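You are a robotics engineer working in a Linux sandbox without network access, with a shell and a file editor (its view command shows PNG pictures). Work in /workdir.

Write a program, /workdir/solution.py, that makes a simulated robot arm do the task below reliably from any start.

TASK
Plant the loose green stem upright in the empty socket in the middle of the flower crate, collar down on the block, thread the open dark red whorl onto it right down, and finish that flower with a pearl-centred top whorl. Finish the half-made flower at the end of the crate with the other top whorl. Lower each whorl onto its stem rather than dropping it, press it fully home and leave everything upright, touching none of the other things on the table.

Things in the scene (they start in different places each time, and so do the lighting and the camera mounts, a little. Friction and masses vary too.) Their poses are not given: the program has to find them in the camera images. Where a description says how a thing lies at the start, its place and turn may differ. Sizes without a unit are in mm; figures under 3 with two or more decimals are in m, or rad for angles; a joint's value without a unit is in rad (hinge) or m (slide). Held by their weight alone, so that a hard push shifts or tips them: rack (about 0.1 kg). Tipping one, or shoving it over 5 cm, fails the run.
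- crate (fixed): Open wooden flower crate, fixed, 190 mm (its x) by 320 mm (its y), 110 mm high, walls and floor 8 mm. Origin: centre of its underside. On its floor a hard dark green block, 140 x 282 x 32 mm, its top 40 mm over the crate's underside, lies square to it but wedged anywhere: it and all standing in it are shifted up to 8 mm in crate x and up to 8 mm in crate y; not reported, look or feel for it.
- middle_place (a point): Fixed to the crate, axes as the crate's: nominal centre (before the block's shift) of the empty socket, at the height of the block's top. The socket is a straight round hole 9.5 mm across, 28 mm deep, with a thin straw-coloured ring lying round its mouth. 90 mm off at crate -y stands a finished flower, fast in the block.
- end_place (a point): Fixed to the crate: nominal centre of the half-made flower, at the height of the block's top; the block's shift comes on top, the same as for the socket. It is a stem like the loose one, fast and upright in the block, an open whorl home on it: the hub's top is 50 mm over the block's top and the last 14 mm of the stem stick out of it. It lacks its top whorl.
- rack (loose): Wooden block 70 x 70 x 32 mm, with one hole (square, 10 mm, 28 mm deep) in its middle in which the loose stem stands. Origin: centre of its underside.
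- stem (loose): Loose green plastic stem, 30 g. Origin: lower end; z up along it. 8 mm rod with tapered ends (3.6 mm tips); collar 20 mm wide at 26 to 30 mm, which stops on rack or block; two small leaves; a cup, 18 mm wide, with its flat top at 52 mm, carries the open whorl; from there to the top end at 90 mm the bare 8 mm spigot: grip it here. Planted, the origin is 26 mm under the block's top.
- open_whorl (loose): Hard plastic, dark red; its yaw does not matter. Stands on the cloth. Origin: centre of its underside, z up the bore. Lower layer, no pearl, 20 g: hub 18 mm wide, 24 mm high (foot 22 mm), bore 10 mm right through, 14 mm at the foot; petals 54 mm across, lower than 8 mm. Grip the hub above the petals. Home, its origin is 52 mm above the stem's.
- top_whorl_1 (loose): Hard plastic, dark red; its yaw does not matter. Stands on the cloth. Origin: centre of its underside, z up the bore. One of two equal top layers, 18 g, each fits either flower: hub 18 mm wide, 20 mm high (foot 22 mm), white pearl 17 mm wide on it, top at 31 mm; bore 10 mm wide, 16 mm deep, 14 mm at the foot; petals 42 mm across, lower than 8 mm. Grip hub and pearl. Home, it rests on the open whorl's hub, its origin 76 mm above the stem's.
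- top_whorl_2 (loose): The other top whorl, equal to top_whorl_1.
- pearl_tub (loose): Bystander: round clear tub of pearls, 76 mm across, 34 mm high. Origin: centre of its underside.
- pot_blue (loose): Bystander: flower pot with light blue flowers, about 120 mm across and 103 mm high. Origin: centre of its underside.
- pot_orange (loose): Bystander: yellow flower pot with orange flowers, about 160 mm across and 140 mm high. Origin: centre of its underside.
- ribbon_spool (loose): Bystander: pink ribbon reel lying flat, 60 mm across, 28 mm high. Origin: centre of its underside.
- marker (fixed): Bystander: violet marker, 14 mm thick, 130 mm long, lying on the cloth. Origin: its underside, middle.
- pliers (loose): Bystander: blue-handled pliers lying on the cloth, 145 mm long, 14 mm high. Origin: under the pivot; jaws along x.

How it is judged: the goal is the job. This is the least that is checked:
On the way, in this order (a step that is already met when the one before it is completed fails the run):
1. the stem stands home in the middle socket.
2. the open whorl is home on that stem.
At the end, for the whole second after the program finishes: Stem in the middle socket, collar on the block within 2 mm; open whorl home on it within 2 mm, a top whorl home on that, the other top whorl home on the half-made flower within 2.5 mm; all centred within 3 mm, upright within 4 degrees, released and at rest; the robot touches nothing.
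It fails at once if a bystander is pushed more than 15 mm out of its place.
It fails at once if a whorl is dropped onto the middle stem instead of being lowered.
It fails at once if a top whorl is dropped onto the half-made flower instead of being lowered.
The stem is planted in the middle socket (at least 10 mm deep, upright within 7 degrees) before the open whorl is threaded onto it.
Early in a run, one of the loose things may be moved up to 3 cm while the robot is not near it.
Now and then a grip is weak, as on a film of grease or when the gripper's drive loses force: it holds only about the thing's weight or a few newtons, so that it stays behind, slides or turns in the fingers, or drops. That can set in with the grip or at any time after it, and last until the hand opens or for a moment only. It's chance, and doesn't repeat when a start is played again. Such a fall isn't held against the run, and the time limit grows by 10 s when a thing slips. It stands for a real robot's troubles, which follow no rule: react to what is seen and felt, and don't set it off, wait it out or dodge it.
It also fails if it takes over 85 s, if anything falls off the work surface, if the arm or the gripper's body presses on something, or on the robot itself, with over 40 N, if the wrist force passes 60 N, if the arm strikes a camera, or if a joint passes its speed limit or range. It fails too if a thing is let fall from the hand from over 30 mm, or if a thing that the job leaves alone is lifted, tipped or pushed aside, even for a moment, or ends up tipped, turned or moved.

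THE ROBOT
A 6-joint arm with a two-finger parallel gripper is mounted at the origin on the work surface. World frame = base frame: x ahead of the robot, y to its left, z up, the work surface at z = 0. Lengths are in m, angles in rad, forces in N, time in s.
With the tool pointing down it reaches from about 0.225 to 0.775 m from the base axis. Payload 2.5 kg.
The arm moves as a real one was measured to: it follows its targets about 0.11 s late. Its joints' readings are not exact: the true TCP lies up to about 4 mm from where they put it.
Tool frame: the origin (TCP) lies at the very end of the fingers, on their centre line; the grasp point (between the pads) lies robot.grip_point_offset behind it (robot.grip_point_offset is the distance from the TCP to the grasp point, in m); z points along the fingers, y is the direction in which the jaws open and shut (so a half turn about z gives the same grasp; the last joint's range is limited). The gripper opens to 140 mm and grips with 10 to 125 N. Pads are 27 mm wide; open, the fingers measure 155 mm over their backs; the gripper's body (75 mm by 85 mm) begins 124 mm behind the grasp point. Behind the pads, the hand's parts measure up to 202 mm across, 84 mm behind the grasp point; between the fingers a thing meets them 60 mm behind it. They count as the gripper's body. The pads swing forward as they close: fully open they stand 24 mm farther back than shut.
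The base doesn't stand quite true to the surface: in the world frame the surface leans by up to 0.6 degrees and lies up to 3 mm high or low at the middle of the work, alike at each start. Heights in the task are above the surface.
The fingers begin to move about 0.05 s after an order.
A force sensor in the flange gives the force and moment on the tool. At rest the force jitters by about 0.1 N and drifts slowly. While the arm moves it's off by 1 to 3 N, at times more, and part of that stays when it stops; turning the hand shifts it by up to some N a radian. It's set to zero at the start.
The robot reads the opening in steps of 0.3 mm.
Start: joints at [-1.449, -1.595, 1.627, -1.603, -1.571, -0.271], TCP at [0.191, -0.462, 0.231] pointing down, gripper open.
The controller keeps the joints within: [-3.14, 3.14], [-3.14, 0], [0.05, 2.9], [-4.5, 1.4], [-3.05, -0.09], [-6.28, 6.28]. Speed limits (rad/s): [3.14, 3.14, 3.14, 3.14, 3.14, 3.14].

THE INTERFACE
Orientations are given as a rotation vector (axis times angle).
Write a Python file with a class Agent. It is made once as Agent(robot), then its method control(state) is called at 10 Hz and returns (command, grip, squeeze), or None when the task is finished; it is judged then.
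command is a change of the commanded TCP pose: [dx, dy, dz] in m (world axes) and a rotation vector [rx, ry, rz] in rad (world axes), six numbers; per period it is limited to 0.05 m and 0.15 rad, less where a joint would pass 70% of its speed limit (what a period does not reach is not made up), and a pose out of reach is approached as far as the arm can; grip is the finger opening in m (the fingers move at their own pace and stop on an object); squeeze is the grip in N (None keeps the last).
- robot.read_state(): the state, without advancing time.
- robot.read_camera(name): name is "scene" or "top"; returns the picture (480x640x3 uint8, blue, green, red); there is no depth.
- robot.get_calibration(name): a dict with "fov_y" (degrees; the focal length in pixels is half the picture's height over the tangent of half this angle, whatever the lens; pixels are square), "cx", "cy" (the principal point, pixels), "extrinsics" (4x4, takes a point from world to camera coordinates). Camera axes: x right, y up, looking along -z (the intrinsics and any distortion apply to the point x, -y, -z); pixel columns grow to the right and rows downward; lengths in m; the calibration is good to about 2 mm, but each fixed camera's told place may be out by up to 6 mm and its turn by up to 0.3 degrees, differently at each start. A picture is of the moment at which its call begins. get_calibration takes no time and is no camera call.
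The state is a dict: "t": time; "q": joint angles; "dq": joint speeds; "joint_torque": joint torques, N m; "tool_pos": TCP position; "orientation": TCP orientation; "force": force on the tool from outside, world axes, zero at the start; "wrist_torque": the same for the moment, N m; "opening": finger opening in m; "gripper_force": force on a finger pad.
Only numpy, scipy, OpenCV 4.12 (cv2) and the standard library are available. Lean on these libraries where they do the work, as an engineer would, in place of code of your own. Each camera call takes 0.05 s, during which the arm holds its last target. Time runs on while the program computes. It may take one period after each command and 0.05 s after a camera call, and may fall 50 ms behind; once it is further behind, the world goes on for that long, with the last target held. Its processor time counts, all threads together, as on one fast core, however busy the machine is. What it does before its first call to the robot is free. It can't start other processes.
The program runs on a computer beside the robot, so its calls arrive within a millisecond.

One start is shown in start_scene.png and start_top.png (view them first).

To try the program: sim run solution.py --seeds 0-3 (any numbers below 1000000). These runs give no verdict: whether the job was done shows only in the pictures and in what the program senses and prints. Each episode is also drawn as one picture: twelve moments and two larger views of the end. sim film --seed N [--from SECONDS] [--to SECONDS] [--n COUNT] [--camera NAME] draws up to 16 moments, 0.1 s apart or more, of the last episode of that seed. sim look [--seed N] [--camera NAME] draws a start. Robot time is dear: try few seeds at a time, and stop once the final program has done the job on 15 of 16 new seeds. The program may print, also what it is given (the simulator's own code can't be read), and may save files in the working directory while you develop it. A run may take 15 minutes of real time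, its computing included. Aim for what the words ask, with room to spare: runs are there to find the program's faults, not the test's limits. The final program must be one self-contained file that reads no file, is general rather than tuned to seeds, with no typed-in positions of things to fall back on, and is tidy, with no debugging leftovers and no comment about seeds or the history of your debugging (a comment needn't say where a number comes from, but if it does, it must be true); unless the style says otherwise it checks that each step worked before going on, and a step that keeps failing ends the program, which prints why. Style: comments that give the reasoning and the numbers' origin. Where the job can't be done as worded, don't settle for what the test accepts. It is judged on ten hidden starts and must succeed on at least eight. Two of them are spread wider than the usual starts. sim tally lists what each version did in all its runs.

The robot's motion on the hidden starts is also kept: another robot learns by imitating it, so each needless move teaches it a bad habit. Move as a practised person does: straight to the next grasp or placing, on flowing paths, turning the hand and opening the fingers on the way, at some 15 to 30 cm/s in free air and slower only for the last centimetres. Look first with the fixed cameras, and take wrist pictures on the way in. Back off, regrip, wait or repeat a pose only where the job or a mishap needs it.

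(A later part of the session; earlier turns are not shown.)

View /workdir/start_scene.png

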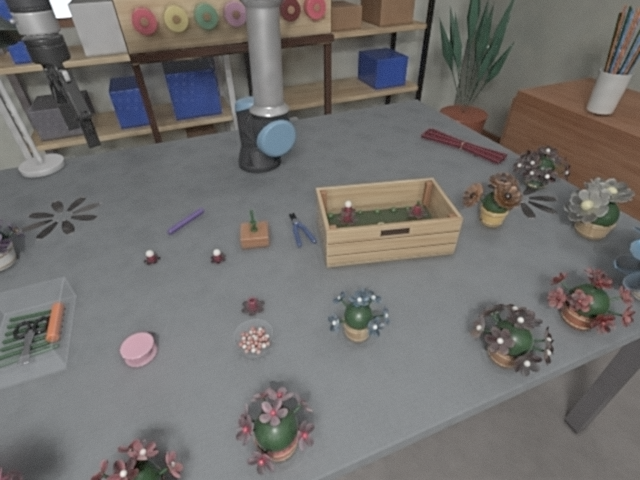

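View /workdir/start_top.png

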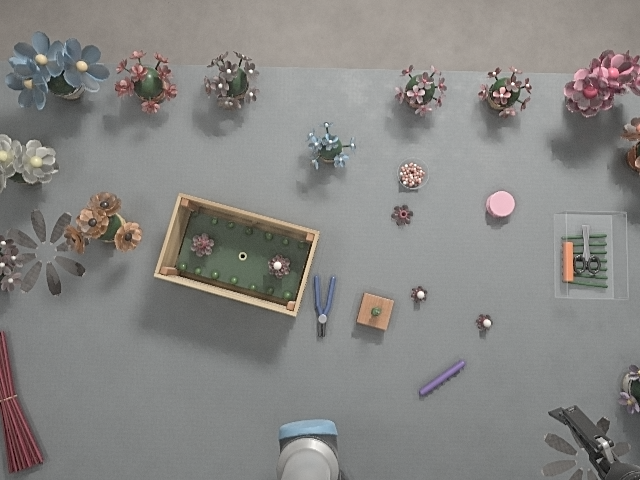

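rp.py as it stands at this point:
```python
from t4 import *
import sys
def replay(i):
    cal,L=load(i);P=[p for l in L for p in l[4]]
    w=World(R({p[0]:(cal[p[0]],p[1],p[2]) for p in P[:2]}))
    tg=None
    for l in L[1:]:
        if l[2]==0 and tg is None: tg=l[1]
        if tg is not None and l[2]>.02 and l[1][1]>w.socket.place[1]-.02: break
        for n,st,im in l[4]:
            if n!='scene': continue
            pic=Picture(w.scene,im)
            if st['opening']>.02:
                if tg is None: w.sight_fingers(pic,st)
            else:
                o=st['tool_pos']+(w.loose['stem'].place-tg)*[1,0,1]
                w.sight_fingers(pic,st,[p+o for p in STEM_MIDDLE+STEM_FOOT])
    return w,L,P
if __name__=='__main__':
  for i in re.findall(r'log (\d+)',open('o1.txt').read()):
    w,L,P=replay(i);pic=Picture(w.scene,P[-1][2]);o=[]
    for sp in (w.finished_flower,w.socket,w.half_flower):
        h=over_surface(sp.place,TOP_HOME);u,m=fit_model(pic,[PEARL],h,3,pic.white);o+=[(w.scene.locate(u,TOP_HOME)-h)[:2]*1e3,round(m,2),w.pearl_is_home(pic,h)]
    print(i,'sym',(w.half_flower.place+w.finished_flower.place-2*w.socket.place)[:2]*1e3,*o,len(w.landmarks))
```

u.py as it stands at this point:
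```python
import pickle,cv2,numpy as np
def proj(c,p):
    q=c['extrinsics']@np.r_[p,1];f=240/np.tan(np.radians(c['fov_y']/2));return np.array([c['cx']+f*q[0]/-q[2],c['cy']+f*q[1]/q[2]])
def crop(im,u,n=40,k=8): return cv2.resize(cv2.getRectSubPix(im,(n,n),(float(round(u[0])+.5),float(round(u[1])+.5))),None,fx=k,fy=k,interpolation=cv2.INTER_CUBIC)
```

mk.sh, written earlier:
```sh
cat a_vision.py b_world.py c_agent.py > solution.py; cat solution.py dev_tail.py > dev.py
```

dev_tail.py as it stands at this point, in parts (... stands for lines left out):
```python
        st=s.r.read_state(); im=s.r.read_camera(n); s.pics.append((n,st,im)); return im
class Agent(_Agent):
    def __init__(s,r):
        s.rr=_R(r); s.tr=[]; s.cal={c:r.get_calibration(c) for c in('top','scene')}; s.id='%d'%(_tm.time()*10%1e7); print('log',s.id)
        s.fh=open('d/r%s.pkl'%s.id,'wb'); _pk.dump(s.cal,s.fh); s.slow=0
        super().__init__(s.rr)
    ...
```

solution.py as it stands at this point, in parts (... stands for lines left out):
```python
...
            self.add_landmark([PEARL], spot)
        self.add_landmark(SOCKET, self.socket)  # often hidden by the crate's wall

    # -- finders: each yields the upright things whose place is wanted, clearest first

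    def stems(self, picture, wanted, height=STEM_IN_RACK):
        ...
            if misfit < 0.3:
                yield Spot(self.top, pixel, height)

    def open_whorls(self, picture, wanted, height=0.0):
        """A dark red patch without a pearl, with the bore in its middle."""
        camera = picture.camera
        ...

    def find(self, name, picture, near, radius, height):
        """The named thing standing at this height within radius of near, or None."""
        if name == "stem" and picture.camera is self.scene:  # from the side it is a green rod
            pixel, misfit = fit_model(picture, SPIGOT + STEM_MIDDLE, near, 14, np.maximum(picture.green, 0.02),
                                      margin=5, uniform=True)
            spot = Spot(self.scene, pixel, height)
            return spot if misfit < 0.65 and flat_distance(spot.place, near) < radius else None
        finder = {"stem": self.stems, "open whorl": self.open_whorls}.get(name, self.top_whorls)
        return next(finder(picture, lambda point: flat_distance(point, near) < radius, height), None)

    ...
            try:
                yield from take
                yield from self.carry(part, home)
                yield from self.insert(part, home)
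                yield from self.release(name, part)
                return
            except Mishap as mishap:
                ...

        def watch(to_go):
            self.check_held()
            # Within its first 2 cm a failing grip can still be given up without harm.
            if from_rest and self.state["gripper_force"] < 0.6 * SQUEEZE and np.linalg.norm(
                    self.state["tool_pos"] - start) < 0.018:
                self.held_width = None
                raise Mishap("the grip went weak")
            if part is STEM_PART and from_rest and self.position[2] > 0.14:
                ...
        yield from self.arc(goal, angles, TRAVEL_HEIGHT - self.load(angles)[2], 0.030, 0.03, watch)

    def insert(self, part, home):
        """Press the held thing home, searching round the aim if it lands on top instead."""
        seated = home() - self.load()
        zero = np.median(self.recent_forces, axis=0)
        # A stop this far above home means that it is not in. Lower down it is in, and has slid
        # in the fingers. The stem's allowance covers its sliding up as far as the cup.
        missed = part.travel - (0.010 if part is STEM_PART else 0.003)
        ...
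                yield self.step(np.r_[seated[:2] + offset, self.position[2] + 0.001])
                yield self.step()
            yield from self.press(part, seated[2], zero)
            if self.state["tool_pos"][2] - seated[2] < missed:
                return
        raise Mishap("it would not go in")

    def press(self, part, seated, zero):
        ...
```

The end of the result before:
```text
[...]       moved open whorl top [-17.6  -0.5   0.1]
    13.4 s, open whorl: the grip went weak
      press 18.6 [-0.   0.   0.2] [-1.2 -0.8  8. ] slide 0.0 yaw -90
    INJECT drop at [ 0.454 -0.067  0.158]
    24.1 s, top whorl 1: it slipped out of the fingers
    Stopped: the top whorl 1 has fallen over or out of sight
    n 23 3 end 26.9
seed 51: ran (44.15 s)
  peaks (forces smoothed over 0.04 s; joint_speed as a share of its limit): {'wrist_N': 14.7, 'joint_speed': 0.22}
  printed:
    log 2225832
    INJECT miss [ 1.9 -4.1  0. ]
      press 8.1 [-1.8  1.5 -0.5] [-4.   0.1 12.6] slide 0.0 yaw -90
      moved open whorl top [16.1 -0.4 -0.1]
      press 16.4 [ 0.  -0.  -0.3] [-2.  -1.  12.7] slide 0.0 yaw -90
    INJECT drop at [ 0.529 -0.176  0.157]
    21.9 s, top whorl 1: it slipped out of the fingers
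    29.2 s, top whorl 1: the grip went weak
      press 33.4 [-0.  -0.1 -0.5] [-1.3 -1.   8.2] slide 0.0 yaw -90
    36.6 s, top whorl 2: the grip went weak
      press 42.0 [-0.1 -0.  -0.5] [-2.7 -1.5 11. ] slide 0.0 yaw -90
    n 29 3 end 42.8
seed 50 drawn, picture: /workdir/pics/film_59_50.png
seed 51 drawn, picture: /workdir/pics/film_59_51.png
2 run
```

```bash
cd /workdir; sed -i "s/s.id='%d'%(_tm.time()\*10%1e7)/s.id='%d'%(_tm.time()*1e4%1e10)/" dev_tail.py; python3 - <<'E'
from rp import *
from u import crop
cal,L=load('2223245');P=[p for l in L for p in l[4]]
w=World(R({p[0]:(cal[p[0]],p[1],p[2]) for p in P[:2]}));s=w.loose['stem'].place;T=[]
for n,st,im in P:
    if n=='scene' and st['t']<4.8 and (st['t']>2 or st['t']<.2):
        pic=Picture(w.scene,im);u=w.scene.project(s+UP*.05);T.append(np.vstack([crop(im,u,60,4),crop(cv2.cvtColor(np.clip(pic.green*1200,0,255).astype('u1'),8),u,60,4)]))
        v,m=fit_model(pic,SPIGOT+STEM_MIDDLE,s,14,np.maximum(pic.green,.02),margin=5,uniform=True);v2,m2=fit_model(pic,SPIGOT+STEM_MIDDLE,s,2,np.maximum(pic.green,.02),margin=5,uniform=True)
        print(st['t'],st['tool_pos']*1e3,v-w.scene.project(s),round(m,2),v2-w.scene.project(s),round(m2,2))
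T=np.hstack(T[:7]);b=cv2.resize(P[-1][2][150:360,190:550],None,fx=2.5,fy=2.5,interpolation=2)
cv2.imwrite('m.png',np.vstack([T,np.pad(b,((0,0),(0,T.shape[1]-b.shape[1]),(0,0)))]))
E
```

View /workdir/m.png

View /workdir/pics/film_59_50.png

```text
0.05 [ 191.4 -461.9  231.2] [-0.2 -1.9] 0.46 [-0.2 -1.9] 0.46
2.15 [ 395.3 -219.7  183.2] [-0.7 -7.5] 0.46 [-0.2 -1.9] 0.48
2.3 [ 413.6 -198.1  176.8] [-0.1 -1.9] 0.48 [-0.1 -1.9] 0.48
2.45 [ 431.7 -176.9  169.1] [-0.7 -7.5] 0.46 [-0.2 -2. ] 0.48
2.6 [ 449.  -156.3  159.6] [-0.7 -7.5] 0.47 [-0.2 -1.9] 0.48
2.75 [ 464.1 -136.3  147.3] [-0.2 -1.9] 0.47 [-0.2 -1.9] 0.47
2.9 [ 472.4 -117.3  131.6] [-0.7 -7.4] 0.47 [-0.2 -1.9] 0.48
4.35 [468.8 -93.8 108.3] [-0.1 -2. ] 0.47 [-0.1 -2. ] 0.47
```

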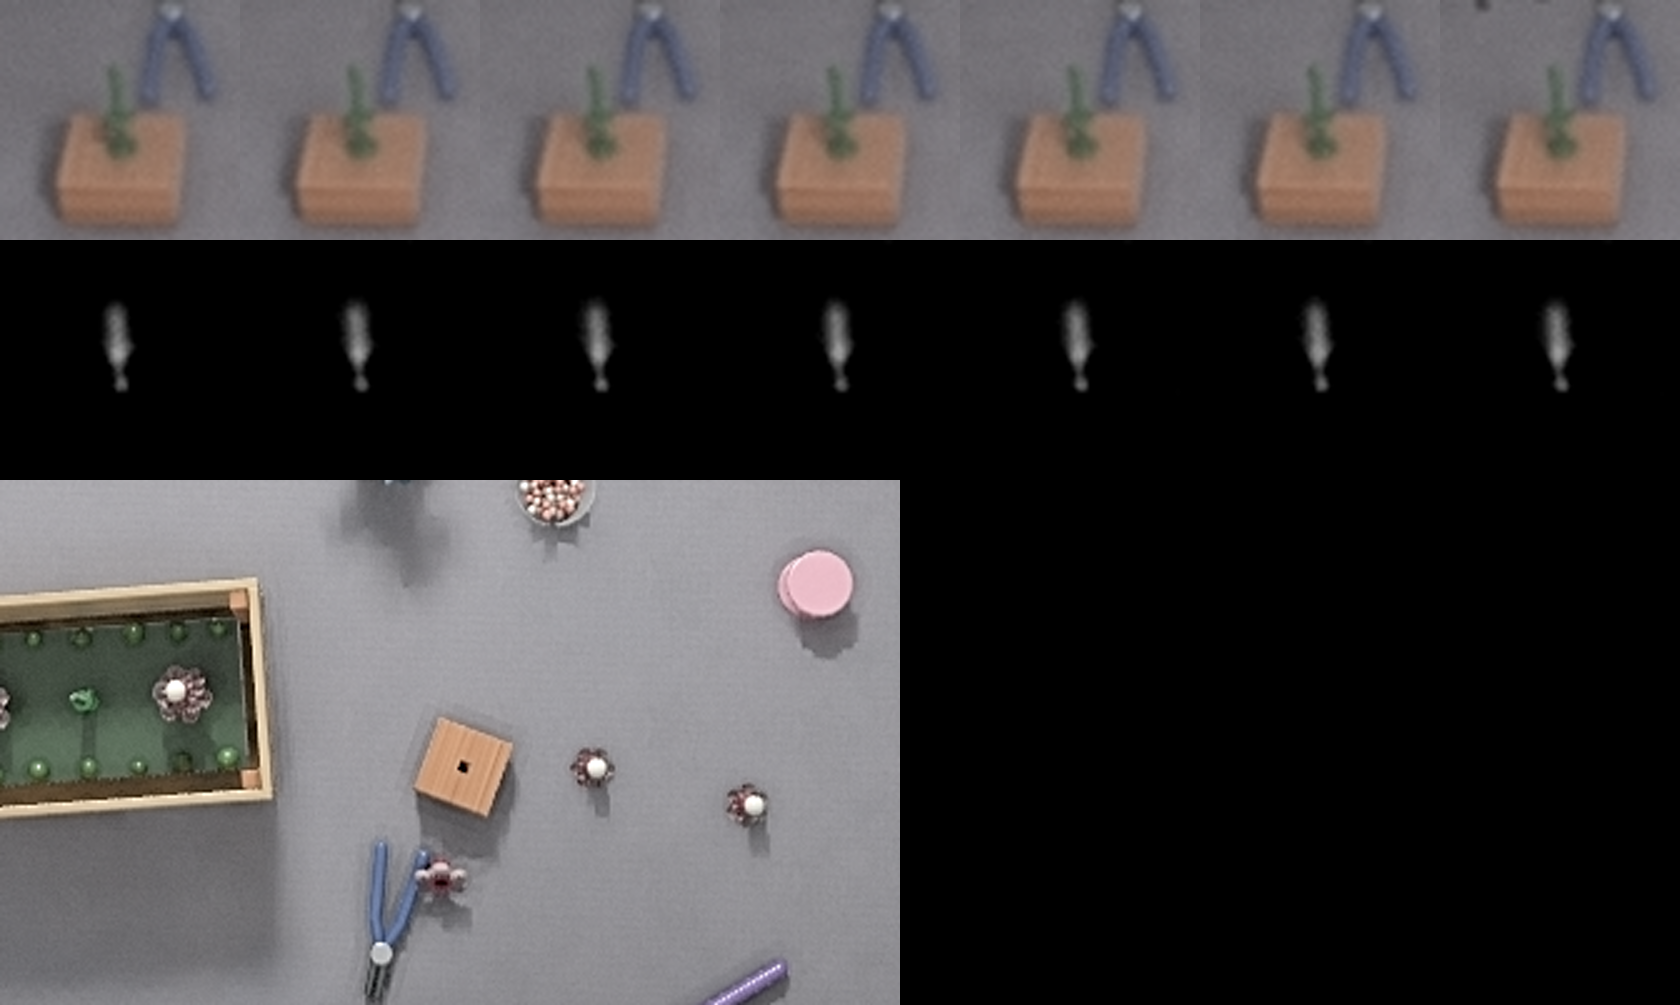

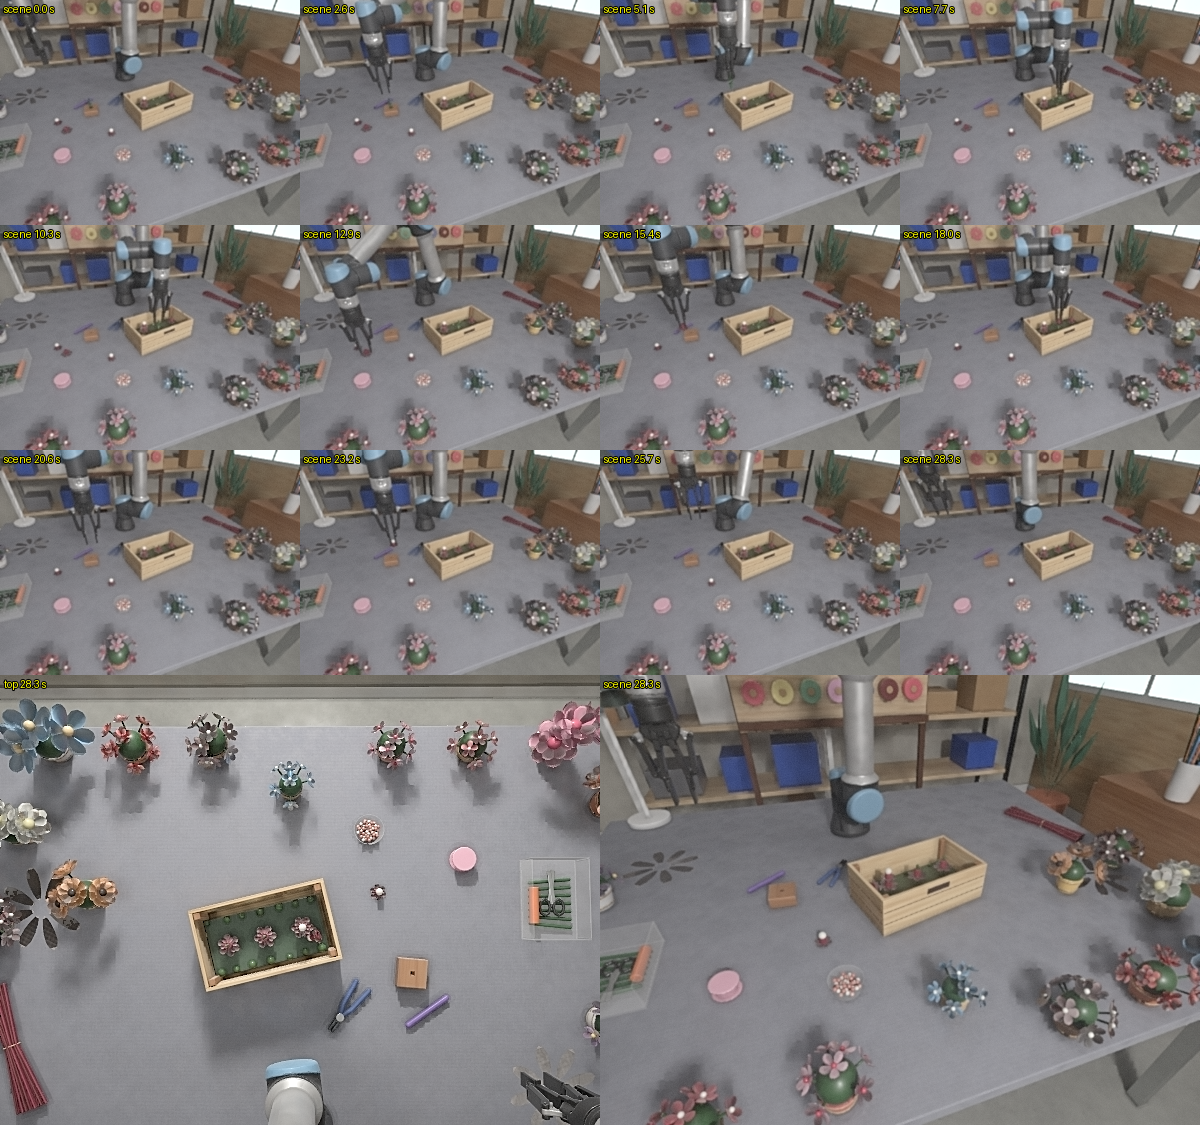

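```bash
cd /workdir; python3 - <<'E'
s=open('b_world.py').read()
a=s.index('        if name == "stem" and picture.camera is self.scene:');b=s.index('        finder = {"stem"')
s=s[:a]+'''        if name == "stem" and picture.camera is self.scene:
            spot = self.stem_from_side(picture)
            return spot if spot is not None and flat_distance(spot.place, near) < radius else None
'''+s[b:]
s=s.replace('''    def open_whorls(self''','''    def stem_from_side(self, picture):
        """The stem in its rack, by matching its green in the first scene picture. Its shape alone
        does not tell how far off it stands."""
        centre = tuple(self.scene.project(self.rack.place + UP * 0.055))
        zoom, reach = 4, 16  # quarter pixels; 16 pixels cover a move of 3 cm
        then, now = (cv2.resize(cv2.getRectSubPix(np.maximum(p.green, 0), (16 + 2 * r, 36 + 2 * r), centre),
                                None, fx=zoom, fy=zoom) for p, r in ((self.backdrop, 0), (picture, reach)))
        _, likeness, _, corner = cv2.minMaxLoc(cv2.matchTemplate(now, then, cv2.TM_CCOEFF_NORMED))
        pixel = self.scene.project(self.rack.place) + np.array(corner) / zoom - reach
        return Spot(self.scene, pixel, STEM_IN_RACK) if likeness > 0.8 else None

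    def open_whorls(self''')
s=s.replace("    # -- finders: each yields the upright things whose place is wanted, clearest first","    # -- finding upright things; the generators yield those whose place is wanted, clearest first")
open('b_world.py','w').write(s)
s=open('c_agent.py').read()
s=s.replace('''            # Within its first 2 cm a failing grip can still be given up without harm.
            if from_rest and self.state["gripper_force"] < 0.6 * SQUEEZE and np.linalg.norm(
                    self.state["tool_pos"] - start) < 0.018:
''','''            # A grip that fails at lift-off is given up at once, while letting go does no harm.
            lifted = np.linalg.norm(self.state["tool_pos"] - start)
            if upright and lifted < 0.008 and self.state["gripper_force"] < 0.6 * SQUEEZE:
''').replace("from_rest","upright")
s=s.replace('''            if self.state["tool_pos"][2] - seated[2] < missed:
                return
''','''            short = self.state["tool_pos"][2] - seated[2]
            if short < missed:
                return short
''').replace('''        """Press the held thing home, searching round the aim if it lands on top instead."""''','''        """Press the held thing home, searching round the aim if it lands on top instead.

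        Returns how far above the expected height the hand stopped.
        """''')
s=s.replace('''                yield from self.insert(part, home)
''','''                short = yield from self.insert(part, home)
                print(f"{self.state['t']:.1f} s, {name}: pressed home, {short * 1000:+.1f} mm from the expected height")
''')
open('c_agent.py','w').write(s)
E
sh mk.sh; python3 - <<'E'
from rp import *
for i in ['2223245']+re.findall(r'log (\d+)',open('o1.txt').read()):
    cal,L=load(i);P=[p for l in L for p in l[4]]
    w=World(R({p[0]:(cal[p[0]],p[1],p[2]) for p in P[:2]}));s=w.rack.place
    print(i,*[(lambda f:'-' if f is None else ((f.place-s)[:2]*1e3).round().astype(int))(w.stem_from_side(Picture(w.scene,im))) for n,st,im in P if n=='scene' and 1.3<st['t']<6.5])
E
cat solution.py; python3 -m pyflakes solution.py; awk 'length>120' solution.py
```

```text
2223245 [0 0] [-1  0] [-64 -28] [ 0 41] [-66 -25] [-16  43] [-12  44] [-1  0] [-74 -24] [-46 -32] [-1  0] [ 29 -46] [44 17] [ 36 -28] [-15  28] [-13   9]
2211788 [0 0] [0 0] [0 0] [0 0] [0 0] [0 0] [0 0] [0 0] [-61   2] - - - - - - - - - - - -
2211776 [0 0] [0 0] [0 0] [0 0] [0 0] [0 0] [0 0] [0 0] [0 0] [-36   5] - - - - - - - - - - - - - -
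2211756 [0 0] [0 0] [0 0] [0 0] [0 0] [0 0] [0 0] [0 0] [0 0] [0 0] [0 0] [0 0] [-39   4] - - - - - - - - - - - - -
2211764 [0 0] [0 0] [0 0] [0 0] [0 0] [0 0] [0 0] [0 0] [0 0] [0 0] - - - - - - - - - - - - - -
2213259 [0 0] [0 0] [0 0] [0 0] [0 0] [0 0] [0 0] [0 0] [0 0] [0 0] [-36   9] - [15 -3] - - - - - - - - - - - -
2213367 [0 0] [0 0] [0 0] [0 0] [0 0] [0 0] [0 0] [0 0] [0 0] [0 0] - [ 27 -26] [27 27] [ 4 29] [ 24 -35] - - - - - - [ 20 -33] - - -
2213396 [0 0] [0 0] [0 0] [0 0] [0 0] [0 0] [0 0] [0 0] [0 0] [-43   7] - - [29 23] - - - - - - [47 -7] - [52  9] - -
2213638 [0 0] [0 0] [0 0] [0 0] [0 0] [0 0] [0 0] [0 0] [0 0] [0 0] [0 0] [0 0] [-1  2] - - - -
"""Assemble two flowers in a crate with a six-joint arm and two fixed cameras.

The socket catches the stem's tip within 3 mm, but the cameras' told poses and the arm's
readings together are out by up to a centimetre. So, while the hand fetches and carries the
stem, the scene camera is fitted to the arm by sighting the fingertips, and the top camera is
tied to the scene camera by the pearls that both see. Things are kept as pixels and turned into
places with the latest fit. The last millimetres are done by feel.

Lengths are in m, in the arm's own coordinates. The things' dimensions are the task's.
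"""
import itertools
from collections import deque, namedtuple
from functools import cached_property

import cv2
import numpy as np
from scipy.optimize import least_squares
from scipy.spatial.transform import Rotation
from scipy.special import ndtr

cv2.setNumThreads(1)  # all threads are charged to the program's time

UP = np.array([0.0, 0.0, 1.0])

# Heights above the work surface, from the task's dimensions.
BLOCK_TOP = 0.040
CRATE_TOP = 0.110
CRATE_HALF = np.array([0.095, 0.160])
RACK_TOP = 0.032
STEM_IN_RACK = RACK_TOP - 0.026     # the stem's origin, collar on the rack
STEM_HOME = BLOCK_TOP - 0.026
STEM_LYING = 0.011                  # the stem's origin when it lies on collar and cup
OPEN_HOME = STEM_HOME + 0.052
TOP_HOME = STEM_HOME + 0.076
PEARL_CENTRE = 0.0225               # over a top whorl's origin: top at 31, radius 8.5
FLOWER_TOP = TOP_HOME + 0.031       # the highest thing the hand has to cross
FLOWER_PITCH = 0.090                # socket to finished flower
PETAL_RADIUS = 0.027

# Fingertip plates as the cameras see them (fitted to pictures of the hand).
FINGER_HALF_WIDTH = 0.0125
FINGER_THICKNESS = 0.0065
FINGER_END = 0.001                  # the visible end lies this far behind the TCP

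PERIOD = 0.1
CRUISE_SPEED = 0.30
ACCELERATION = 0.7
CONTACT_FORCE = 6.0                 # twice the force sensor's usual error in motion
# A light grip: the parts weigh 0.3 N at most, and should one jam it slides in the pads
# well before the wrist's 60 N limit.
SQUEEZE = 20.0
JAWS_ACROSS = -np.pi / 2            # jaws along y: the scene camera looks between the fingers


class Failure(Exception):
    """The job cannot go on; the text says why."""


class Mishap(Exception):
    """Something went wrong that another try may put right."""


# ---------------------------------------------------------------- geometry

def unit(vector):
    return vector / max(np.linalg.norm(vector), 1e-12)


def limited(vector, length):
    return unit(vector) * min(np.linalg.norm(vector), length)


def flat_distance(a, b):
    return np.linalg.norm((a - b)[:2])


def in_reach(point):
    """In front of the arm and within its reach of 0.225 to 0.775 m, give or take."""
    return 0.2 < np.hypot(*point[:2]) < 0.8 and point[0] > 0.15 and point[1] < 0.55


def surface(points):
    """Height of the work surface under points. Its lean against the base is alike at each
    start; this plane fits fingertip touches at seven places to about 0.5 mm."""
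    return 0.00045 - 0.0053 * (points[..., 0] - 0.5) - 0.0024 * points[..., 1]


def over_surface(point, height):
    return np.r_[point[:2], surface(point) + height]


def heading(angle):
    return np.array([np.cos(angle), np.sin(angle), 0.0])


def hand_frame(yaw, lean=0.0):
    """The hand with its jaws opening in the level direction yaw. It points down, or leans
    about the jaw axis with its body towards heading(yaw - 90 degrees)."""
    jaws = heading(yaw)
    return Rotation.from_matrix(np.c_[np.cross(jaws, -UP), jaws, -UP]) * Rotation.from_rotvec([0, lean, 0])


def box(*extents):
    return np.array(list(itertools.product(*extents)))


def turned(*profile):
    """Points on a convex solid of revolution about z, given as (radius, z) pairs."""
    a = np.linspace(0, 2 * np.pi, 16, endpoint=False)
    return np.vstack([np.c_[r * np.cos(a), r * np.sin(a), np.full(16, z)] for r, z in profile])


# Each model is a list of convex parts, nearest to a camera above first.
# The petal discs are drawn smaller than the petal tips, as there are gaps between the petals.
PEARL = turned(*[(0.0085 * np.cos(a), PEARL_CENTRE + 0.0085 * np.sin(a))
                 for a in np.linspace(-0.3, 1.45, 7)])
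OPEN_WHORL = [turned((0.005, 0.024)), turned((0.009, 0.024)),
              turned((0.009, 0.004), (0.009, 0.024)), turned((0.024, 0.001))]
PETALS = [turned((0.025, 0.004))]
SOCKET = [turned((0.00475, 0.0)), turned((0.009, 0.0))]
SPIGOT = [turned((0.004, 0.052), (0.004, 0.084), (0.0018, 0.090))]
STEM_MIDDLE = [turned((0.004, 0.044), (0.009, 0.050), (0.009, 0.052)),  # cup
               turned((0.005, 0.030), (0.006, 0.044)),                  # rod and leaves
               turned((0.010, 0.026), (0.010, 0.030))]                  # collar
STEM_FOOT = [turned((0.0018, 0.0), (0.004, 0.006), (0.004, 0.026))]


def finger_setback(opening):
    """How far the tips stand behind the TCP: a 100 mm swinging link, 24 mm when fully open."""
    return 0.1 * (np.sqrt(1 - 0.05 ** 2) - np.sqrt(1 - (opening / 0.2 - 0.05) ** 2))


# ---------------------------------------------------------------- pictures

class Camera:
    """Pinhole camera: the told pose plus a small fitted turn and shift."""

    def __init__(self, calibration, blur):
        self.focal = 240 / np.tan(np.radians(calibration["fov_y"]) / 2)
        self.centre = np.array([calibration["cx"], calibration["cy"]])
        pose = np.linalg.inv(calibration["extrinsics"])
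        self.told_axes = pose[:3, :3] * [1, -1, -1]  # x right, y down, z ahead
        self.told_eye = pose[:3, 3]
        self.blur = blur  # width of an edge in its pictures, pixels
        self.correct(np.zeros(6))

    def correct(self, turn_and_shift):
        self.axes = cv2.Rodrigues(turn_and_shift[:3])[0] @ self.told_axes
        self.eye = self.told_eye + turn_and_shift[3:]

    def project(self, points):
        p = (points - self.eye) @ self.axes
        return self.centre + self.focal * p[..., :2] / p[..., 2:]

    def locate(self, pixels, height):
        """Where the pixels' rays are the given height over the work surface."""
        rays = (pixels - self.centre) / self.focal @ self.axes[:, :2].T + self.axes[:, 2]
        fall = rays[..., 2] - (surface(self.eye + rays) - surface(self.eye))
        return self.eye + rays * ((height + surface(self.eye) - self.eye[2]) / fall)[..., None]


class Picture:
    """One picture, scaled so that the cloth is (1, 1, 1) under any light, and its colour maps."""

    def __init__(self, camera, raw):
        self.camera = camera
        cloth = np.median(raw[120:400:6, 100:540:6].reshape(-1, 3), axis=0)
        self.bgr = cv2.transform(raw.astype(np.float32), np.diag(1 / cloth))
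        self.b, self.g, self.r = cv2.split(self.bgr)
        self.grey = (self.b + self.g + self.r) / 3
        self.level = self.grey + 0.15  # keeps the noise of dark pixels out of the colour ratios

    @cached_property
    def wood(self):
        return np.minimum(self.r - self.g, self.g - self.b) / self.level

    @cached_property
    def green(self):
        return (self.g - np.maximum(self.r, self.b)) / self.level

    @cached_property
    def red(self):
        """Dark red only: wood is too yellow, the marker too blue, the reel too light."""
        yellow = np.maximum(self.g - self.b, 0)
        violet = np.maximum(self.b - self.r, 0)
        return np.maximum(self.r - self.g - 2 * yellow - 2 * violet, 0) / self.level * (self.g < 0.95)

    @cached_property
    def white(self):
        return np.minimum(np.minimum(self.b, self.g), self.r)

    @cached_property
    def spots(self):
        """High on white spots of a pearl's size, about 7 pixels across."""
        return smooth(self.white, 2) - smooth(self.white, 5)


class Outline:
    """Convex outline of projected points."""

    def __init__(self, pixels):
        self.corners = pixels[cv2.convexHull(pixels.astype(np.float32), returnPoints=False)[:, 0]]
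        edges = np.roll(self.corners, -1, axis=0) - self.corners
        self.normals = edges[:, ::-1] * [1, -1] / np.linalg.norm(edges, axis=1, keepdims=True)
        self.offsets = (self.corners * self.normals).sum(axis=1)

    def distance(self, pixels):
        """Positive outside."""
        return (pixels @ self.normals.T - self.offsets).max(axis=1)


def pixels_near(outlines, margin):
    """The picture's pixels within a margin of the outlines."""
    corners = np.vstack([o.corners for o in outlines])
    low = np.maximum(corners.min(axis=0) - margin, 0).astype(int)
    high = np.minimum(corners.max(axis=0) + margin + 1, [640, 480]).astype(int)
    high = np.maximum(high, low)
    grid = np.mgrid[low[0]:high[0], low[1]:high[1]].reshape(2, -1).T
    return grid[np.min([o.distance(grid) for o in outlines], axis=0) < margin]


def align(image, outlines, pixels, blur, reach, backdrop=None, uniform=False):
    """Find the pixel shift that lays flat-coloured outlines best over an image.

    The colours (a single one if uniform) are solved for at every shift, so the light does not
    matter. Behind the outlines lies a plain colour, or the backdrop image. Returns the shift,
    its covariance, and the share of the image's departure from the backdrop left unexplained.
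    """
    def layers(at):
        clear, columns = np.ones(len(at)), []
        for outline in outlines:
            cover = ndtr(-outline.distance(at) / blur)
            columns.append(cover * clear)
            clear = clear * (1 - cover)
        return np.linalg.qr(np.array([1 - clear] if uniform else columns).T)[0], clear

    def without(values, behind):
        return values - behind * (values * behind).sum(-1, keepdims=True) / (behind ** 2).sum(-1, keepdims=True)

    def remainder(values, behind, nudge):
        """What neither the outlines nor the backdrop explain; the last axis runs over the pixels."""
        basis, clear = layers(pixels - nudge)
        behind = behind * clear
        return without(values - values @ basis @ basis.T, behind - behind @ basis @ basis.T)

    # Search by whole pixels, then refine.
    shifts = np.mgrid[-reach:reach + 1, -reach:reach + 1].reshape(2, -1).T
    cols, rows = np.clip(pixels + shifts[:, None], 0, [639, 479]).transpose(2, 0, 1)
    values = np.atleast_3d(image)[rows, cols].transpose(0, 2, 1).astype(float)
    behind = np.ones_like(values[:, :1]) if backdrop is None else backdrop[rows, cols].transpose(0, 2, 1) + 1e-3
    total = (without(values, behind) ** 2).sum(axis=(1, 2))
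    best = np.argmin(((remainder(values, behind, 0) ** 2).sum(axis=(1, 2)) + 1e-6) / (total + 1e-6))
    fit = least_squares(lambda nudge: remainder(values[best], behind[best], nudge).ravel(), np.zeros(2),
                        method="lm", xtol=1e-2, ftol=1e-3, max_nfev=24)
    covariance = np.linalg.inv(fit.jac.T @ fit.jac + 1e-9 * np.eye(2)) * np.mean(fit.fun ** 2)
    misfit = (2 * fit.cost + 1e-6) / (total[best] + 1e-6) if np.abs(fit.x).max() < 1.5 else 1.0
    return shifts[best] + fit.x, covariance * values.shape[1], misfit  # the channels share their noise


def fit_model(picture, model, origin, reach, image=None, margin=2, uniform=False):
    """Pixel of the origin of an upright model that stands near origin, and the misfit."""
    camera = picture.camera
    outlines = [Outline(camera.project(part + origin)) for part in model]
    pixels = pixels_near(outlines, margin)
    if len(pixels) < 30:
        return camera.project(origin), 1.0
    image = picture.bgr if image is None else image
    shift, _, misfit = align(image, outlines, pixels, camera.blur, reach, uniform=uniform)
    return camera.project(origin) + shift, misfit


def fit_fingers(picture, backdrop, state, reach, held=()):
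    """Pixel of the TCP and its covariance, or None where the fingertips are hidden or faint.

    held lists the parts of a thing that hangs below the fingertips; they are fitted along.
    """
    camera, tcp = picture.camera, state["tool_pos"]
    axes = Rotation.from_rotvec(state["orientation"]).as_matrix()
    tip = tcp - axes[:, 2] * (finger_setback(state["opening"]) + FINGER_END)
    inner = state["opening"] / 2
    near_side = 1 if (camera.eye - tcp) @ axes[:, 1] > 0 else -1

    def plate(side, half_width, depths, zs):
        corners = box((-half_width, half_width), [side * (inner + d) for d in depths], zs)
        return Outline(camera.project(tip + corners @ axes.T))

    # Only the last 24 mm of each finger are used: from 33 mm on, the linkage thickens it.
    sides, whole = (near_side, -near_side), (0, FINGER_THICKNESS)
    held = [Outline(camera.project(part)) for part in held]
    pixels = pixels_near([plate(s, FINGER_HALF_WIDTH, whole, (-0.024, 0)) for s in sides] + held, 3)
    linkage = [plate(s, 0.018, (0, 0.016), (-0.060, -0.033)) for s in sides]
    linkage += [plate(s, 0.020, (0, 0.035), (-0.140, -0.055)) for s in sides]
    pixels = pixels[np.min([o.distance(pixels) for o in linkage], axis=0) > 1]
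    if len(pixels) < 90:
        return None
    outlines = []
    for side in sides:  # the broad face that shows is lit differently from the narrow one
        face = FINGER_THICKNESS if side == near_side else 0
        outlines += [plate(side, FINGER_HALF_WIDTH, (face,), (-0.06, 0)),
                     plate(side, FINGER_HALF_WIDTH, whole, (-0.06, 0))]
    shift, covariance, misfit = align(picture.bgr, outlines + held, pixels, camera.blur, reach, backdrop.bgr)
    return (camera.project(tcp) + shift, covariance) if misfit < 0.2 else None


def peaks(score, floor):
    """Pixels of the local maxima above a floor, best first."""
    rows, cols = np.nonzero((score >= cv2.dilate(score, np.ones((11, 11), np.uint8))) & (score > floor))
    return np.c_[cols, rows][np.argsort(-score[rows, cols])]


def smooth(image, sigma):
    return cv2.GaussianBlur(image, (0, 0), sigma)


def around(image, pixel, inner, outer):
    """Values in a ring about a pixel."""
    offsets = np.mgrid[-outer:outer + 1, -outer:outer + 1].reshape(2, -1).T
< truncated lines 327-803 >
...  return False
            yield self.step(np.r_[self.position[:2], max(self.position[2] - 0.0012, lowest)])
            watch()
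        yield self.step(np.r_[self.position[:2], self.state["tool_pos"][2] + 0.0005])
        return True

    # -- the job

    def run(self):
        world = self.world = World(self.robot)

        def home(spot, height):
            return lambda: over_surface(spot.place, height)

        middle, end = home(world.socket, TOP_HOME), home(world.half_flower, TOP_HOME)
        yield from self.assemble("stem", STEM_PART, home(world.socket, STEM_HOME))
        yield from self.assemble("open whorl", OPEN_PART, home(world.socket, OPEN_HOME))
        yield from self.assemble("top whorl 1", TOP_PART, middle)
        yield from self.assemble("top whorl 2", TOP_PART, end)
        yield from self.line(np.r_[self.position[:2], TRAVEL_HEIGHT + 0.01])
        yield self.step()
        # A pearl at the right height shows that everything under it is home too.
        picture = world.picture(world.scene)
        if not (world.pearl_is_home(picture, middle()) and world.pearl_is_home(picture, end())):
            raise Failure("the last look does not show both pearls home")

    def assemble(self, name, part, home):
        """Bring one thing home, with up to five tries."""
        take = self.pick(name, part)
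        for _ in range(5):
            try:
                yield from take
                yield from self.carry(part, home)
                short = yield from self.insert(part, home)
                print(f"{self.state['t']:.1f} s, {name}: pressed home, {short * 1000:+.1f} mm from the expected height")
                yield from self.release(name, part)
                return
            except Mishap as mishap:
                print(f"{self.state['t']:.1f} s, {name}: {mishap}")
                take = yield from self.recover(name, part, home)
                if take is None:
                    del self.world.loose[name]
                    return
        raise Failure(f"the {name} could not be put home in five tries")

    def pick(self, name, part, fallen=False):
        """Fetch an upright thing, looking once more on the way in case it has been moved."""
        world = self.world
        self.grip = part.width + JAW_PLAY
        calibrating = not world.sightings
        looks = [(0.22, world.top), (0.07, world.scene)] if calibrating else [(0.12, world.scene)]

        def goal():
            return world.loose[name].place + UP * part.grip_height

        def watch(to_go):
            # Open fingers just over the flowers give the best fit where it matters most.
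            tcp = self.state["tool_pos"]
            leaving = FLOWER_TOP < tcp[2] < TRAVEL_HEIGHT and flat_distance(tcp, world.socket.place) < 0.03
            if looks and to_go < looks[0][0]:
                world.look_again(name, world.picture(looks.pop(0)[1]))
            elif leaving or calibrating and to_go > 0.005:
                state = self.robot.read_state()
                world.sight_fingers(world.picture(world.scene), state)

        yaw, room = world.jaw_direction(goal(), self.grip)
        angles, rise = np.array([yaw, 0.0]), FLOWER_TOP + 0.005 - self.position[2]
        if flat_distance(self.position, goal()) < 0.045 and abs(yaw - self.angles[0]) < 0.4:
            looks.clear()  # a second try: it has just been looked at, and the hand is over it
            yield from self.arc(goal, self.angles, self.position[2], 0.0)
        elif fallen or room < -0.008:  # it may stand on something, or against something
            yield from self.reach_by_feel(goal(), yaw, part.height - part.grip_height + 0.002, room)
        else:
            yield from self.arc(goal, angles, TRAVEL_HEIGHT + 0.015, rise, watch=watch)
        if len(world.sightings) < 2 or not world.landmarks:
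            raise Failure("the cameras could not be fitted to the arm")
        yield from self.close_on(part, lambda: world.loose[name].place)

    def reach_by_feel(self, tcp, yaw, clearance, room):
        """Go to tcp, creeping the last clearance metres, or all the way from the crate's rim if room is short."""
        above = np.r_[tcp[:2], tcp[2] + clearance if room > -0.008 else CRATE_TOP + 0.004]
        yield from self.arc(lambda: above, np.array([yaw, 0.0]), TRAVEL_HEIGHT + 0.015,
                            FLOWER_TOP + 0.005 - self.position[2])
        yield from self.feel_down(tcp[2])
        if self.position[2] > tcp[2] + 0.006:
            raise Failure("there is no room for the fingers beside the thing")

    def close_on(self, part, origin):
        """Grip the thing whose origin is at origin(), and check the grip."""
        self.grip = 0.0
        for _ in range(2):
            yield self.step()
        if self.state["opening"] > part.width:
            yield self.step()
        # The pads give: a good grip reads 1 to 2.5 mm less than the thing's width.
        if not part.width - 0.004 < self.state["opening"] < part.width + 0.001:
            raise Mishap("the fingers did not close on it")
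        self.held_width, self.slide = self.state["opening"], 0.0
        tcp, hand = self.position, hand_frame(*self.angles)
        # The jaws have centred it in their own direction, the hand's y.
        self.in_hand = lambda: hand.inv().apply(origin() - tcp) * [1, 0, 1]

    def load(self, angles=None):
        """From the TCP to the held thing's origin."""
        return hand_frame(*(self.angles if angles is None else angles)).apply(self.in_hand()) - UP * self.slide

    def check_held(self):
        if self.state["opening"] < self.held_width - 0.003:
            self.held_width = None
            raise Mishap("it slipped out of the fingers")

    def carry(self, part, home):
        """Bring the held thing to 4 mm above its first touch."""
        world, start = self.world, self.position
        upright = self.angles[1] == 0
        # A leaning hand enters the crate with its body towards the arm's base.
        angles = self.angles if upright else np.array([JAWS_ACROSS * np.sign(self.angles[1]), self.angles[1]])

        def goal():
            return home() - self.load(angles) + UP * (part.travel + 0.004)

        def watch(to_go):
            self.check_held()
            # A grip that fails at lift-off is given up at once, while letting go does no harm.
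            lifted = np.linalg.norm(self.state["tool_pos"] - start)
            if upright and lifted < 0.008 and self.state["gripper_force"] < 0.6 * SQUEEZE:
                self.held_width = None
                raise Mishap("the grip went weak")
            if part is STEM_PART and upright and self.position[2] > 0.14:
                state, picture = self.robot.read_state(), world.picture(world.scene)
                self.slide += world.stem_slide(picture, state["tool_pos"] + self.load())
                if not self.slide:
                    origin = state["tool_pos"] + self.load()
                    world.sight_fingers(picture, state, [p + origin for p in STEM_MIDDLE + STEM_FOOT])

        # 30 mm straight up free the stem from the rack and a whorl from its neighbours.
        yield from self.arc(goal, angles, TRAVEL_HEIGHT - self.load(angles)[2], 0.030, 0.03, watch)

    def insert(self, part, home):
        """Press the held thing home, searching round the aim if it lands on top instead.

        Returns how far above the expected height the hand stopped.
        """
        seated = home() - self.load()
        zero = np.median(self.recent_forces, axis=0)
        # A stop this far above home means that it is not in. Lower down it is in, and has slid
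        # in the fingers. The stem's allowance covers its sliding up as far as the cup.
        missed = part.travel - (0.010 if part is STEM_PART else 0.003)
        for offset in [None, *SEARCH]:
            if offset is not None:
                yield self.step(np.r_[self.position[:2], self.state["tool_pos"][2] + 0.002])
                yield self.step(np.r_[seated[:2] + offset, self.position[2] + 0.001])
                yield self.step()
            yield from self.press(part, seated[2], zero)
            short = self.state["tool_pos"][2] - seated[2]
            if short < missed:
                return short
        raise Mishap("it would not go in")

    def press(self, part, seated, zero):
        """Go down to a firm stop, giving way sideways as the tapers guide the thing."""
        stopped_at, pause = np.inf, 0
        while True:
            self.check_held()
            force, height = self.state["force"] - zero, self.state["tool_pos"][2]
            to_go = self.position[2] - seated
            if to_go < -0.010:  # more than the fingers can slide before they meet cup or petals
                raise Mishap("nothing was felt under it")
            side = force * [1, 1, 0]
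            give = limited(unit(side) * max(np.linalg.norm(side) - 1.0, 0) * 0.0002, 0.0008)  # 0.2 mm/N
            if pause:
                pause, down = pause - 1, 0.0
            elif force[2] > CONTACT_FORCE:
                if height - seated < 0.002 or stopped_at - height < 0.001:
                    return
                # Short of home: a taper may be wedged. Ease off, give way, and press once more.
                stopped_at, pause, give, down = height, 2, 0.0, self.position[2] - height - 0.0005
            elif to_go < 0.002 or np.linalg.norm(force) > 2.5 or to_go > stopped_at - seated - 0.002:
                down = 0.001
            else:  # slowly where the tapers meet and just before home
                down = 0.002 if to_go < 0.006 or to_go > part.travel - 0.010 else 0.004
            yield self.step(self.position + give - UP * down)

    def release(self, name, part):
        """Open, and use the moment's rest to see whether the other things are where they were."""
        self.grip, self.held_width = part.width + JAW_PLAY, None
        yield self.step(np.r_[self.position[:2], self.state["tool_pos"][2]])
        del self.world.loose[name]
        if self.world.loose:
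            self.world.look_again(next(iter(self.world.loose)), self.world.picture(self.world.top))

    # -- mishaps

    def recover(self, name, part, home):
        """Find the thing again. Returns the motion that takes it up, or None if it is home."""
        world = self.world
        if self.held_width is not None:
            yield from self.put_down(world.free_place(), self.angles, part.grip_height)
        self.grip = part.width + JAW_PLAY
        lost_at, was = self.position, world.loose[name].place
        if flat_distance(lost_at, was) < 0.03 and self.angles[1] == 0:
            # Most often it has stayed behind: stop just above it and look from the side.
            yield self.step()
            yield from self.line(np.r_[lost_at[:2], max(was[2] + part.height + 0.012, lost_at[2])])
            yield self.step()
            if world.look_again(name, world.picture(world.scene)):
                return self.pick(name, part)

        # Clear the top camera's view, as at the start.
        yield self.step()
        yield from self.arc(lambda: world.start, np.array([JAWS_ACROSS, 0.0]), TRAVEL_HEIGHT + 0.015,
                            FLOWER_TOP + 0.005 - self.position[2])
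        yield self.step()
        world.overview = world.picture(world.top)
        lying = world.find_lying_stem() if part is STEM_PART else None
        if lying is not None:
            return self.pick_lying_stem(*lying)
        if world.is_home(name, home()):
            return None
        spot = world.find_fallen(name, lost_at)
        if spot is None:
            raise Failure(f"the {name} has fallen over or out of sight")
        world.loose[name] = spot
        return self.pick(name, part, fallen=True)

    def put_down(self, place, angles, hang):
        """Set the held thing, which reaches hang below the TCP, down by feel with the TCP over place."""
        yield from self.arc(lambda: place + UP * (hang + 0.012), angles, TRAVEL_HEIGHT + hang,
                            FLOWER_TOP + hang - self.position[2], watch=lambda to_go: self.check_held())
        yield from self.feel_down(place[2] + max(hang - 0.008, 0.001))
        self.grip, self.held_width = self.held_width + JAW_PLAY, None
        yield self.step()

    def pick_lying_stem(self, origin, angle):
        """Lay a fallen stem on free cloth, take it with the hand leaning, and swing it upright.

        Where it fell there is seldom room to lean, and it may be propped up on something.
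        """
        world = self.world
        self.grip = STEM_PART.width + 0.014
        yaw = (angle + np.pi / 2) % np.pi - np.pi  # square to the stem, within a quarter turn of JAWS_ACROSS
        floor = origin[2] - STEM_LYING

        def grip_point(along):
            return np.r_[(origin + along * heading(angle))[:2], floor + 0.002]

        def room(along):
            return min(world.room(grip_point(along), yaw, self.grip, world.obstacles_near(grip_point(along))), 0.008)

        along = max((0.074, 0.005), key=room)  # on the spigot or below the collar, the 27 mm pads 8 mm clear
        yield from self.reach_by_feel(grip_point(along), yaw, 0.022, room(along))
        yield from self.close_on(STEM_PART, lambda: origin)

        # Lay it with the spigot towards -y, jaws along x.
        spigot_side = np.sign(np.cos(angle - (yaw - np.pi / 2)))  # +1: where a positive lean puts the body
        yaw, angle = (0.0 if spigot_side > 0 else -np.pi), -np.pi / 2
        place = world.free_place()
        yield from self.put_down(place + (along - 0.045) * heading(angle), np.array([yaw, 0.0]), 0.003)
        origin = over_surface(place - 0.045 * heading(angle), STEM_LYING)

        # At 50 degrees of lean a pad's low corner is 10.3 mm under the TCP. With that corner
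        # 2 mm off the cloth the pads hold 14 mm of the spigot, and clear the cup.
        lean = np.radians(50) * spigot_side
        tcp = over_surface(origin + 0.063 * heading(angle), 0.0123)
        yield from self.line(self.position + UP * 0.030)
        yield from self.swing(tcp + UP * 0.018, np.array([yaw, lean]))
        yield from self.feel_down(tcp[2])
        yield from self.close_on(STEM_PART, lambda: origin)
        yield from self.line(self.position + UP * 0.030)
        yield from self.swing(self.position + UP * 0.120, np.array([yaw, lean - np.radians(92.5) * spigot_side]))
        self.check_held()

    def swing(self, goal, angles):
        """Shift and turn together, easing in and out, at the pace that the turn allows."""
        start, first = self.position, self.angles
        count = int(np.linalg.norm(angles - first) / TURN_STEP * np.pi / 2) + 4
        for share in ease(np.linspace(0, 1, count + 1)[1:]):
            yield self.step(start + share * (goal - start), first + share * (angles - first))
        path = np.column_stack([np.interp(ticks, np.arange(len(path) + 1), axis) for axis in np.vstack([start, path]).T])
```

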